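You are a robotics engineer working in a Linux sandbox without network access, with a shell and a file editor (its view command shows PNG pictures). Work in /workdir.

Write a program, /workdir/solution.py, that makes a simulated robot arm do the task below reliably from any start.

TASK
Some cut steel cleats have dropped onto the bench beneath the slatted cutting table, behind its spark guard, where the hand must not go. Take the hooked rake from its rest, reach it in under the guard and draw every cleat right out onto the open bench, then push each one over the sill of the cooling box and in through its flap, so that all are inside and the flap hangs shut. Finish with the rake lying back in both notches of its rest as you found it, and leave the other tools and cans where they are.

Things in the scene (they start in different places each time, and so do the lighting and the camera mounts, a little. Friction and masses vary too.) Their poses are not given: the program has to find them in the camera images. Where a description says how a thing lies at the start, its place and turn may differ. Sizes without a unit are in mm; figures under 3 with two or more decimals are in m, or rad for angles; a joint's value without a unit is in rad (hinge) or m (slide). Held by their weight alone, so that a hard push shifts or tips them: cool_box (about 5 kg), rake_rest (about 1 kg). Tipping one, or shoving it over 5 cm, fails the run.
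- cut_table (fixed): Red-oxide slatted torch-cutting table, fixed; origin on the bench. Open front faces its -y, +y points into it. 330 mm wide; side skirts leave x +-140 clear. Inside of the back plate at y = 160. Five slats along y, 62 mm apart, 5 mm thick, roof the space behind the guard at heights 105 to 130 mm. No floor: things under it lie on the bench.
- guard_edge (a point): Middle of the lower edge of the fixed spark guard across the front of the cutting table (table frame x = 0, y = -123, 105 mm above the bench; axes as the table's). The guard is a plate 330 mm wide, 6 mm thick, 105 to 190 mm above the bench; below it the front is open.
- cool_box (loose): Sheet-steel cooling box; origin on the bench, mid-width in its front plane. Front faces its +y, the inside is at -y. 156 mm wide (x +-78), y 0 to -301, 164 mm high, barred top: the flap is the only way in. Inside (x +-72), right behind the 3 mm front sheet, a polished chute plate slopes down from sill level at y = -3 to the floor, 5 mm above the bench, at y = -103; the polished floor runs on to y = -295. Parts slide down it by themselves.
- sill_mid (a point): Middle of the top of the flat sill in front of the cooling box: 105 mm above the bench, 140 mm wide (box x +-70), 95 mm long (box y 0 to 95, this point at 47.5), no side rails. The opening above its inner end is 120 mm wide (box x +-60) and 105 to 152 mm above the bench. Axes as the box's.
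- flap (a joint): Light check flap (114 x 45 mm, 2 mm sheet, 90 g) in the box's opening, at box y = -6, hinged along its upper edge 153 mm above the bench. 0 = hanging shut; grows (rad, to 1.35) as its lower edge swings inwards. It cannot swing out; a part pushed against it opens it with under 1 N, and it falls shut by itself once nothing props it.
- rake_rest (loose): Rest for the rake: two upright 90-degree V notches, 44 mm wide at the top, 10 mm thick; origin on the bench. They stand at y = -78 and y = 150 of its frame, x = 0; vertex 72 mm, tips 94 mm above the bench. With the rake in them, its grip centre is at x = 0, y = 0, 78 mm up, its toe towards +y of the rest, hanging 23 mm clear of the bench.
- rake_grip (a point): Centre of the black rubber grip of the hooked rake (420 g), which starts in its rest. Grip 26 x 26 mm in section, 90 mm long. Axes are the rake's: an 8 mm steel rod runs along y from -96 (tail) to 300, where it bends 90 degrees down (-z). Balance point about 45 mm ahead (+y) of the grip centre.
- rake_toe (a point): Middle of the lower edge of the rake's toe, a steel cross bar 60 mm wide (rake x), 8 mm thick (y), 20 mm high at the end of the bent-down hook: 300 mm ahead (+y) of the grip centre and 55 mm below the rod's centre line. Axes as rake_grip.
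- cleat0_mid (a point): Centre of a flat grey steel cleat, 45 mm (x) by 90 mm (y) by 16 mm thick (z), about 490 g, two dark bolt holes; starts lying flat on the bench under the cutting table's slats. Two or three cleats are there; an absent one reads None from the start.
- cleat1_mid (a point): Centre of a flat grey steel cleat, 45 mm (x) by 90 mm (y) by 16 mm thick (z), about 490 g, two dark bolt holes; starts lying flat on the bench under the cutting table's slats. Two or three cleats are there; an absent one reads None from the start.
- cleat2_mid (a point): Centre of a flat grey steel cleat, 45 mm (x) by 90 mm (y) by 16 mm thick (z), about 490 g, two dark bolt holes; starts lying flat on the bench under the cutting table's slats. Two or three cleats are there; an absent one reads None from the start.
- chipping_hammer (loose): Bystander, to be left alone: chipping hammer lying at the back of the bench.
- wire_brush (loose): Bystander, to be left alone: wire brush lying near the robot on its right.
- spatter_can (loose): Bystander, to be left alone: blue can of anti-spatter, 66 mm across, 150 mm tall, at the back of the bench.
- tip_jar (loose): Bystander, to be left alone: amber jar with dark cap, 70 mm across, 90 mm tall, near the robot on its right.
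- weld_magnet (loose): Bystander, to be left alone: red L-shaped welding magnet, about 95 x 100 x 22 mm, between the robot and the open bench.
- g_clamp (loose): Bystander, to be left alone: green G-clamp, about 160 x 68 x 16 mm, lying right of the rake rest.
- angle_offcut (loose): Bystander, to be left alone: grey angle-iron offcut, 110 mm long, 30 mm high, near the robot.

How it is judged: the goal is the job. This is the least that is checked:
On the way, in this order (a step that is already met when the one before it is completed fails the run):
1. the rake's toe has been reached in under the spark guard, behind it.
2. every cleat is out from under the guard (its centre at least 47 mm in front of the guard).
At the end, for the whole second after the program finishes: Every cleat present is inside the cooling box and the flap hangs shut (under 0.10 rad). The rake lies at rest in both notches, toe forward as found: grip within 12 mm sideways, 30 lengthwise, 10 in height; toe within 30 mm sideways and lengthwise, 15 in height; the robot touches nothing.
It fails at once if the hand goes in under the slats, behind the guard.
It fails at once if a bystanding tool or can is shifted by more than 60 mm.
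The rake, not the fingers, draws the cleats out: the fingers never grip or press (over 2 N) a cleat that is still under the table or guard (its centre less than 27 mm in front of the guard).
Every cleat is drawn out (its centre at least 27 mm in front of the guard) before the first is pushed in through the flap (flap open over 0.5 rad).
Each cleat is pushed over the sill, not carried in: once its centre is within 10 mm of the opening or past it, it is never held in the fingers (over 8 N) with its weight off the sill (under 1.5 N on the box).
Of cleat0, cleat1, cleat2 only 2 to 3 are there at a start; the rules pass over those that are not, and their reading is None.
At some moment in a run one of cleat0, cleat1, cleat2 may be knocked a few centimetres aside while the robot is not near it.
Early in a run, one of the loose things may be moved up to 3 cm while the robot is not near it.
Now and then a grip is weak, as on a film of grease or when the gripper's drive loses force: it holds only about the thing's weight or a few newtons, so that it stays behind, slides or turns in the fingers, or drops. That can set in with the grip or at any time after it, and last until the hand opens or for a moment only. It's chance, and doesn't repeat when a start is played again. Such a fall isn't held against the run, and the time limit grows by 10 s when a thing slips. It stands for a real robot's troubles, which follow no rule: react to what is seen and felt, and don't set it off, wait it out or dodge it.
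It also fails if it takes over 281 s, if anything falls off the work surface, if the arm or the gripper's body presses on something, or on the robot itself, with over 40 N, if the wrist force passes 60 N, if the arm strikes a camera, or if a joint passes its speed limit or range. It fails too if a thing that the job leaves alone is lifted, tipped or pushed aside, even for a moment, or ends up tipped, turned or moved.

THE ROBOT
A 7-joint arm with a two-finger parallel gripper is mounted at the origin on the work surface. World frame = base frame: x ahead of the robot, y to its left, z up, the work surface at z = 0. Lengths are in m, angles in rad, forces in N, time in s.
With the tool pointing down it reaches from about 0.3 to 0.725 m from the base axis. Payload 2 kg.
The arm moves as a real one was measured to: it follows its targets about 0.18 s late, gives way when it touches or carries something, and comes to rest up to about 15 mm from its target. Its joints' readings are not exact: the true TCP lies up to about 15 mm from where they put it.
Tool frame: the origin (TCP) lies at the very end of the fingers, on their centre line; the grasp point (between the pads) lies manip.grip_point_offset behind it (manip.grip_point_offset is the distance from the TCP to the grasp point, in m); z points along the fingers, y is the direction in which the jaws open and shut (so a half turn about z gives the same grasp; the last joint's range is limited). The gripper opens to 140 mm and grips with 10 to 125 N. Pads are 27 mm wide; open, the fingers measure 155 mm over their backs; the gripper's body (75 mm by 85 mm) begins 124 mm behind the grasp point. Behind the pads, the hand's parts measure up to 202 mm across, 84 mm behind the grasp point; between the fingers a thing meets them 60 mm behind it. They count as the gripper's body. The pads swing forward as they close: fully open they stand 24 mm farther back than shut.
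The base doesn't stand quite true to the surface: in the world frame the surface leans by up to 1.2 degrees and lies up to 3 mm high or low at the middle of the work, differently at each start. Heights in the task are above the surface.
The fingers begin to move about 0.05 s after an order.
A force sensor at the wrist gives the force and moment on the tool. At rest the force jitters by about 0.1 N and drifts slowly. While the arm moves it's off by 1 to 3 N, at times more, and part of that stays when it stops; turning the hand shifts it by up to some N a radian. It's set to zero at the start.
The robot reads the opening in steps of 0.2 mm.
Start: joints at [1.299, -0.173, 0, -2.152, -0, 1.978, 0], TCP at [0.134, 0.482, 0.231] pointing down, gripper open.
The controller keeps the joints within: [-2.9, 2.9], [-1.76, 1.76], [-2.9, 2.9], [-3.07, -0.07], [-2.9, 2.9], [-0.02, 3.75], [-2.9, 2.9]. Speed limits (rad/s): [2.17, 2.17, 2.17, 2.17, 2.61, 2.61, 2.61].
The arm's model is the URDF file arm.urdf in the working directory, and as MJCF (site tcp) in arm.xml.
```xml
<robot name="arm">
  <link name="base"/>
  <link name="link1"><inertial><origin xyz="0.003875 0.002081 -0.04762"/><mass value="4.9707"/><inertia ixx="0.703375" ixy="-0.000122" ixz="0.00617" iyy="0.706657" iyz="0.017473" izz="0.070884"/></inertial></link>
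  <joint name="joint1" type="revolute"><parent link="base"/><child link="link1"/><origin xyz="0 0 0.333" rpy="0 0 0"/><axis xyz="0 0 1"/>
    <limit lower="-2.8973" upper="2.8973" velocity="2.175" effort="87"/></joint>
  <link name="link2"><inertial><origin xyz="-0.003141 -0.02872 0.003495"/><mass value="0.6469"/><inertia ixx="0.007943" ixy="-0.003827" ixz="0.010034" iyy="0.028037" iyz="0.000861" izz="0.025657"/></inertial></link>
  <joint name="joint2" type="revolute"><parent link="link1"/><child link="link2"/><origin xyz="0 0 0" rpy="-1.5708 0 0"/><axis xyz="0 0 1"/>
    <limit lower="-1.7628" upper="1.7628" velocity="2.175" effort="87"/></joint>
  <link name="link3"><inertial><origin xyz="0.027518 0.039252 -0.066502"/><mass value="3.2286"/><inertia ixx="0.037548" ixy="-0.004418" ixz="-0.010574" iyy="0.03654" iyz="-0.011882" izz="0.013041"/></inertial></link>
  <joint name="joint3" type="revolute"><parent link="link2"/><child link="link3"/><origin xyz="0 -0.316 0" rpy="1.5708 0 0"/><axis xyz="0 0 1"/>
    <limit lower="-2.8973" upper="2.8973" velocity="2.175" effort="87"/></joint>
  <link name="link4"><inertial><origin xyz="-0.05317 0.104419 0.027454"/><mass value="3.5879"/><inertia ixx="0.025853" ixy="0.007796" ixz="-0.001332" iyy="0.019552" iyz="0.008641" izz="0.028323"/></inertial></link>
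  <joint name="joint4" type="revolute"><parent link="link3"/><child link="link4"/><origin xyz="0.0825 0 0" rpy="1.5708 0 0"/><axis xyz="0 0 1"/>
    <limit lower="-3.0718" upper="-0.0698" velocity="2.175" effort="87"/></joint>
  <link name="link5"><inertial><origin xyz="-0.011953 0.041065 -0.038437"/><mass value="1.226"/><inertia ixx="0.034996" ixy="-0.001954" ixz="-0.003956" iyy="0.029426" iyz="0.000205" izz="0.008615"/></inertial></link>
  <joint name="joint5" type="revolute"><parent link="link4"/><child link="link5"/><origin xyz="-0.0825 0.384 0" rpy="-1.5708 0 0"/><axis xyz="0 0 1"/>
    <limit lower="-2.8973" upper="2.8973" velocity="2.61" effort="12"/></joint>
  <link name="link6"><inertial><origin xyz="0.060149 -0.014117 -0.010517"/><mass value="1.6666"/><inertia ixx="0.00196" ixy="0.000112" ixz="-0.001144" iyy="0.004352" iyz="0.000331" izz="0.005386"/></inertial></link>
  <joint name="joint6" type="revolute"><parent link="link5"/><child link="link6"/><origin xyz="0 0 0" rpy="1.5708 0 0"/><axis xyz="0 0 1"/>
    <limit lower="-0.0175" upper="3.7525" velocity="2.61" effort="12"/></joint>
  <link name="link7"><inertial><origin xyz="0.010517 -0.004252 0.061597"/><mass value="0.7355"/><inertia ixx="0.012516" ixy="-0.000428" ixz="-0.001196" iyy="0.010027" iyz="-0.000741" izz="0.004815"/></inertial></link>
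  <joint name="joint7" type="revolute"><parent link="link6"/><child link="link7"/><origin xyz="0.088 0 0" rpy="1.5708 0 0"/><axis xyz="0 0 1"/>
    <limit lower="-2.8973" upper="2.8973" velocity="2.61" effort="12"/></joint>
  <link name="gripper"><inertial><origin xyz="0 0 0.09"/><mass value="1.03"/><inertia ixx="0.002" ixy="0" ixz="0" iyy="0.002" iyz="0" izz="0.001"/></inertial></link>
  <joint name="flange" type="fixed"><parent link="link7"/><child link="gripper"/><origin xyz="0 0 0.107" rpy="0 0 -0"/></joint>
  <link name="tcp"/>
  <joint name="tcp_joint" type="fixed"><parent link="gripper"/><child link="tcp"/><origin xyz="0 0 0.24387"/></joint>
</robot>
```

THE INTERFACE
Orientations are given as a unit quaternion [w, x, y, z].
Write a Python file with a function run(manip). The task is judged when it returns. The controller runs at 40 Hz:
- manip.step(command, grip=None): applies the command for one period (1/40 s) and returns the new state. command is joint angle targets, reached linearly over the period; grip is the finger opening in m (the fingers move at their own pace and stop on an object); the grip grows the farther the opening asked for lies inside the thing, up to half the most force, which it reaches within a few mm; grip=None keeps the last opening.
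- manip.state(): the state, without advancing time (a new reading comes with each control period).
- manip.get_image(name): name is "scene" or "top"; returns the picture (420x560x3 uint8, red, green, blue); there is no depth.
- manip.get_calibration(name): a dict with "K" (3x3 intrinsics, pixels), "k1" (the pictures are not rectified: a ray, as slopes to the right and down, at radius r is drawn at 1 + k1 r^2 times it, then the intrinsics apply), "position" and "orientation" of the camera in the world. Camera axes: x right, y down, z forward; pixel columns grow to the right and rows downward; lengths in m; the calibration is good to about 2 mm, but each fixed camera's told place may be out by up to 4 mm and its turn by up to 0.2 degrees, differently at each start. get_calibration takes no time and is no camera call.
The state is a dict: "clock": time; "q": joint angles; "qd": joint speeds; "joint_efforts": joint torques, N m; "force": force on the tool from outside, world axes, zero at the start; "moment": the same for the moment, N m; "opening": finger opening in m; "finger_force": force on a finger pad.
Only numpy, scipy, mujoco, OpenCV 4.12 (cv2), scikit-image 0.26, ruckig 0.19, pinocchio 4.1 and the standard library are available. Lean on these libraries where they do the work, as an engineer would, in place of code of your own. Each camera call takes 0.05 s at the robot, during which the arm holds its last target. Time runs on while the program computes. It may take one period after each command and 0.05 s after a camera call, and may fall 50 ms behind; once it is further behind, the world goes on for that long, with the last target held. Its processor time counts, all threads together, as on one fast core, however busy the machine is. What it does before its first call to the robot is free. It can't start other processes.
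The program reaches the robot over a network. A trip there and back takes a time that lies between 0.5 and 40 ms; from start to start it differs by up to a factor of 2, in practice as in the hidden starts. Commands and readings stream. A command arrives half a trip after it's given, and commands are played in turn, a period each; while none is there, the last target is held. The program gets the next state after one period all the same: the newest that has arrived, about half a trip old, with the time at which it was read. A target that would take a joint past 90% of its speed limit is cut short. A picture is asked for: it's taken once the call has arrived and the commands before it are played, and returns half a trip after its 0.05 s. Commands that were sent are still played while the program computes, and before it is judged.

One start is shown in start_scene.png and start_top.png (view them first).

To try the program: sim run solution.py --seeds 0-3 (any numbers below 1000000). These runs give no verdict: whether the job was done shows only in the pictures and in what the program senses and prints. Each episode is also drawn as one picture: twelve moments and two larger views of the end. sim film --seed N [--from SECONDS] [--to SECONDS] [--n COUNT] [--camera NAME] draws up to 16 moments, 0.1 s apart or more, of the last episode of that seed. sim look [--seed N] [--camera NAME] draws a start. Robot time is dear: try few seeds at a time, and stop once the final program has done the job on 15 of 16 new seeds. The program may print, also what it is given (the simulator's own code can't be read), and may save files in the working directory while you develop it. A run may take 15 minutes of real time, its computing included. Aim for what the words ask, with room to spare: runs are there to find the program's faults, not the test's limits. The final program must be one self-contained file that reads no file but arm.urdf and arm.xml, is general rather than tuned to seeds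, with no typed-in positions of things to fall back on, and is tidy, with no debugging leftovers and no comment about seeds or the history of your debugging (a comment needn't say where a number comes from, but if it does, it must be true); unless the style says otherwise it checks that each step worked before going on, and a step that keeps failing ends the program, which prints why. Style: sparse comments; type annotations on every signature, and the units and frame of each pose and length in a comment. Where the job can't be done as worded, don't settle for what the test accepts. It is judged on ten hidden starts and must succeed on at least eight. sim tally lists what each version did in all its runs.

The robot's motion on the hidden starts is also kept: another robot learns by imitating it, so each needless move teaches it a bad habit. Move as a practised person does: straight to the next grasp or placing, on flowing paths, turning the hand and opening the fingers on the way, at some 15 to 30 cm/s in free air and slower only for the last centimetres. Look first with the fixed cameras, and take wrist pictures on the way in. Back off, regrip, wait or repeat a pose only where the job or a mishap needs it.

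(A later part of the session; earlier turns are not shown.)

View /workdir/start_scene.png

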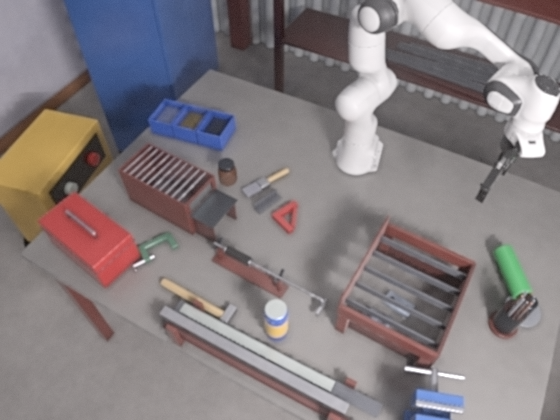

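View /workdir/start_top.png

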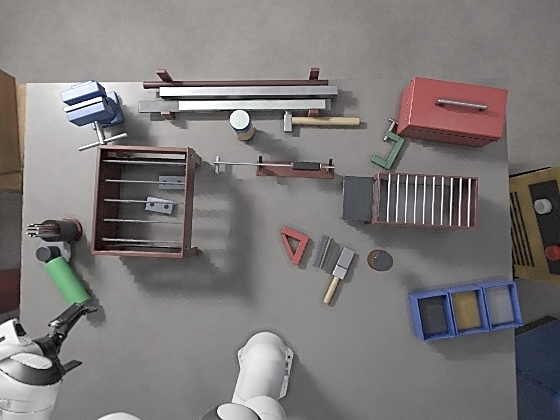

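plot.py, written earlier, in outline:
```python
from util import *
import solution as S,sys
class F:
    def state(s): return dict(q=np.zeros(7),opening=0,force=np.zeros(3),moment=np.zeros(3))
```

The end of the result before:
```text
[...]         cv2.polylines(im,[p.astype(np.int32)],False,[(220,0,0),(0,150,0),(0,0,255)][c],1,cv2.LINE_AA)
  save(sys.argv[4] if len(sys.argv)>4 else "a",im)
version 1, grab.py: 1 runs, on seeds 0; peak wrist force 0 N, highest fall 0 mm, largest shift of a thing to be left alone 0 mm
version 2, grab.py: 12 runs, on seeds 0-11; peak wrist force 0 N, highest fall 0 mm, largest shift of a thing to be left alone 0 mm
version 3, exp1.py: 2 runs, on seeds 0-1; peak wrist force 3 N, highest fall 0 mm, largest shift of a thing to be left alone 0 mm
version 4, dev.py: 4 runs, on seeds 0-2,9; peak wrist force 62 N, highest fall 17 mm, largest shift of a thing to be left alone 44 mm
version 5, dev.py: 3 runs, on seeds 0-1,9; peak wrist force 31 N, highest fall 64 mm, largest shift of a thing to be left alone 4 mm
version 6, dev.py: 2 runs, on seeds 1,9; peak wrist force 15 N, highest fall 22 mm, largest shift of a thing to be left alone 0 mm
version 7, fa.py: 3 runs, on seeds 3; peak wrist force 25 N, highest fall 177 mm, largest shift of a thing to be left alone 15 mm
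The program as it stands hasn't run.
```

```bash
cd /workdir && cat > d1.py <<'E'
from plot import *
np.set_printoptions(precision=2,suppress=True,linewidth=200)
r,L,t,T,G=series(3)
for e in r["ev"]: 
    if e[0]>28: print("%.1f"%e[0],e[1][:150])
for i in range(len(t)):
    if t[i]>40 and i%12==0:
        l=L[i];print("%.1f"%t[i],np.array(l["plan"]),T[i,:3,3]*1000,T[i,:3,2],"r=%.3f"%np.hypot(*T[i,:2,3]),np.array(l["s"]["force"]))
E
python d1.py
```

```text
28.6 ('  toe touch', -0.1)
30.4 ('the rake slipped; taking it up again',)
33.0 ('  reloc', 1, 0.96, array([ 0.7, -0.6]), 0.007)
33.9 ('  fallen', 0.52, array([ 0.319, -0.051,  0.02 ]), array([ 0.165, -0.006,  0.005]))
38.0 ('  grasp', array([ -0.1,  28.3, -11.1]))
39.7 ('  stroke', 0.55, [-0.05, -0.05, -0.05], -0.04)
40.5 ('  hold', 0.54, array([-1. ,  2.1, -2.8]))
40.5 ('  drawn', [(1.09, 0.37)])
40.5 ('  table', array([0.833, 0.796, 0.554, 0.215, 0.164]))
40.5 ('  reloc', 1, 1.0, array([-0.1,  0.1]), 0.0)
40.6 ('  reloc', 4, 0.49, array([0.7, 1.6]), -0.004)
41.6 ('  stroke', 13.73, [-0.22, -0.16, -0.1], -0.21)
44.5 ('  toe touch', 28.9)
47.7 ('the rake gave way in the fingers; taking it up again',)
51.7 ('  reloc', 1, 0.96, array([ 0.6, -0.7]), 0.006)
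52.6 ('  fallen', 0.4, array([ 0.38 , -0.12 ,  0.017]), array([ 0.08 , -0.057, -1.081]))
52.6 ('stopped: cannot find the rake',)
40.1 [-0.44 -0.47 -0.   -2.86 -0.01  2.43 -1.97] [ 314.64 -151.71   79.51] [-0.   -0.02 -1.  ] r=0.349 [-0.39 -0.79 -4.4 ]
41.8 [-0.44 -0.47 -0.   -2.86 -0.01  2.43 -1.96] [ 313.48 -154.18   79.58] [-0.   -0.02 -1.  ] r=0.349 [ 0.23 -0.05 -4.56]
42.1 [-0.38 -0.61 -0.   -2.91 -0.11  2.35 -1.8 ] [ 304.6  -147.71   98.98] [-0.01 -0.08 -1.  ] r=0.339 [ 0.33 -0.44 -3.2 ]
42.4 [-0.23 -0.73 -0.   -2.96 -0.15  2.27 -1.58] [ 289.71 -109.89  108.34] [-0.02 -0.12 -0.99] r=0.310 [-0.89  0.89 -3.99]
42.7 [-0.08 -0.79 -0.   -2.99 -0.15  2.21 -1.39] [283.48 -63.86 110.35] [-0.01 -0.12 -0.99] r=0.291 [-0.33  0.3  -4.1 ]
43.0 [-0.04 -0.82 -0.   -2.99 -0.15  2.21 -1.32] [283.03 -48.23 114.44] [-0.   -0.13 -0.99] r=0.287 [-0.75  0.43 -4.61]
43.3 [-0.05 -0.78 -0.   -2.99 -0.15  2.26 -1.32] [295.15 -46.46 111.06] [ 0.02 -0.12 -0.99] r=0.299 [ 0.32  0.37 -4.15]
43.6 [-0.05 -0.77 -0.   -2.99 -0.16  2.29 -1.31] [299.22 -47.56 107.35] [ 0.03 -0.12 -0.99] r=0.303 [ 0.14 -0.04 -3.73]
43.9 [-0.05 -0.75 -0.   -2.99 -0.16  2.31 -1.31] [303.59 -47.63 106.19] [ 0.04 -0.12 -0.99] r=0.307 [-0.44  0.17 -3.16]
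44.2 [-0.05 -0.74 -0.   -2.99 -0.16  2.33 -1.31] [307.75 -47.95 104.12] [ 0.05 -0.12 -0.99] r=0.311 [-0.92  0.02 -1.92]
44.5 [-0.05 -0.72 -0.   -2.99 -0.17  2.35 -1.3 ] [312.03 -47.76 101.64] [ 0.05 -0.12 -0.99] r=0.316 [-0.75 -0.06 -0.2 ]
44.8 [-0.05 -0.74 -0.   -2.99 -0.16  2.34 -1.31] [312.76 -48.18 102.13] [ 0.06 -0.12 -0.99] r=0.316 [ 1.09  0.52 -1.75]
45.1 [-0.04 -0.79 -0.   -2.99 -0.15  2.25 -1.32] [294.11 -51.07 108.45] [ 0.02 -0.13 -0.99] r=0.299 [-0.08 -0.94 -4.4 ]
45.4 [-0.01 -0.81 -0.   -2.99 -0.15  2.21 -1.28] [281.73 -43.08 109.73] [-0.01 -0.13 -0.99] r=0.285 [-0.01  0.27 -3.68]
45.7 [-0.   -0.81 -0.   -2.99 -0.15  2.21 -1.28] [282.73 -39.3  110.45] [-0.01 -0.13 -0.99] r=0.285 [-0.11  0.11 -4.32]
46.0 [-0.   -0.78 -0.   -2.99 -0.15  2.25 -1.27] [288.74 -37.96 108.77] [ 0.01 -0.13 -0.99] r=0.291 [-0.04  0.19 -3.49]
46.3 [-0.01 -0.76 -0.   -2.99 -0.16  2.28 -1.27] [297.42 -36.1  105.48] [ 0.02 -0.12 -0.99] r=0.300 [-0.31  0.07 -2.42]
46.6 [-0.01 -0.75 -0.   -2.99 -0.16  2.3  -1.27] [301.54 -35.4  103.41] [ 0.03 -0.12 -0.99] r=0.304 [-0.55 -0.18 -1.69]
46.9 [-0.01 -0.73 -0.   -2.99 -0.16  2.32 -1.26] [306.01 -35.1  101.14] [ 0.04 -0.12 -0.99] r=0.308 [-0.81 -0.38 -0.24]
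47.2 [-0.01 -0.71 -0.   -2.99 -0.17  2.35 -1.26] [310.16 -34.55  98.2 ] [ 0.05 -0.12 -0.99] r=0.312 [-0.37 -0.42  0.09]
47.5 [-0.01 -0.69 -0.   -2.99 -0.17  2.37 -1.26] [313.39 -34.22  93.78] [ 0.05 -0.11 -0.99] r=0.315 [-0.49 -0.51 -0.34]
47.8 [-0.01 -0.69 -0.   -2.99 -0.17  2.38 -1.25] [314.29 -33.94  92.31] [ 0.05 -0.11 -0.99] r=0.316 [-0.58 -0.87  0.07]
48.1 [-0.02 -0.71 -0.   -2.99 -0.15  2.38 -1.25] [316.63 -34.88  95.36] [ 0.06 -0.11 -0.99] r=0.319 [-0.67  0.37 -4.63]
48.4 [-0.04 -0.82 -0.   -2.99 -0.05  2.36 -1.22] [327.45 -31.75 117.88] [ 0.12 -0.07 -0.99] r=0.329 [ -1.77   0.14 -10.19]
48.7 [-0.08 -0.98 -0.   -2.99  0.05  2.31 -1.2 ] [343.46 -22.5  161.7 ] [ 0.23 -0.01 -0.97] r=0.344 [-1.87  0.51 -9.63]
49.0 [-0.12 -1.18 -0.   -2.99  0.1   2.21 -1.17] [349.12 -21.29 232.21] [ 0.38  0.03 -0.92] r=0.350 [ 0.2  -3.25 -3.86]
49.3 [-0.12 -1.18 -0.   -2.99  0.1   2.21 -1.17] [349.72 -20.18 241.65] [ 0.41  0.04 -0.91] r=0.350 [0.84 0.08 1.42]
49.6 [-0.12 -1.18 -0.   -2.97  0.1   2.19 -1.17] [352.64 -19.67 219.43] [ 0.35  0.04 -0.94] r=0.353 [ 0.37 -0.46 -2.07]
49.9 [-0.23 -1.08 -0.   -2.85  0.14  2.13 -1.32] [357.29 -43.19 263.04] [ 0.35  0.02 -0.94] r=0.360 [-2.21 -0.26  1.62]
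50.2 [-0.45 -0.8  -0.   -2.69  0.2   2.15 -1.66] [ 377.72 -116.65  255.54] [ 0.29  0.03 -0.96] r=0.395 [-0.   -0.17  0.26]
50.5 [-0.59 -0.51 -0.   -2.49  0.19  2.15 -1.89] [ 401.6  -202.83  242.68] [ 0.21  0.04 -0.98] r=0.450 [-1.06 -0.67  0.45]
50.8 [-0.68 -0.24 -0.   -2.25  0.14  2.12 -2.04] [ 426.34 -279.84  233.31] [ 0.15  0.04 -0.99] r=0.510 [-0.09  0.24  0.56]
51.1 [-0.74  0.02 -0.   -1.97  0.08  2.05 -2.16] [ 447.21 -362.5   222.14] [ 0.08  0.02 -1.  ] r=0.576 [-0.94  0.42  0.57]
51.4 [-0.77  0.24 -0.   -1.69  0.02  1.96 -2.24] [ 466.12 -433.14  210.58] [ 0.01  0.01 -1.  ] r=0.636 [ 1.44 -1.66  0.29]
```

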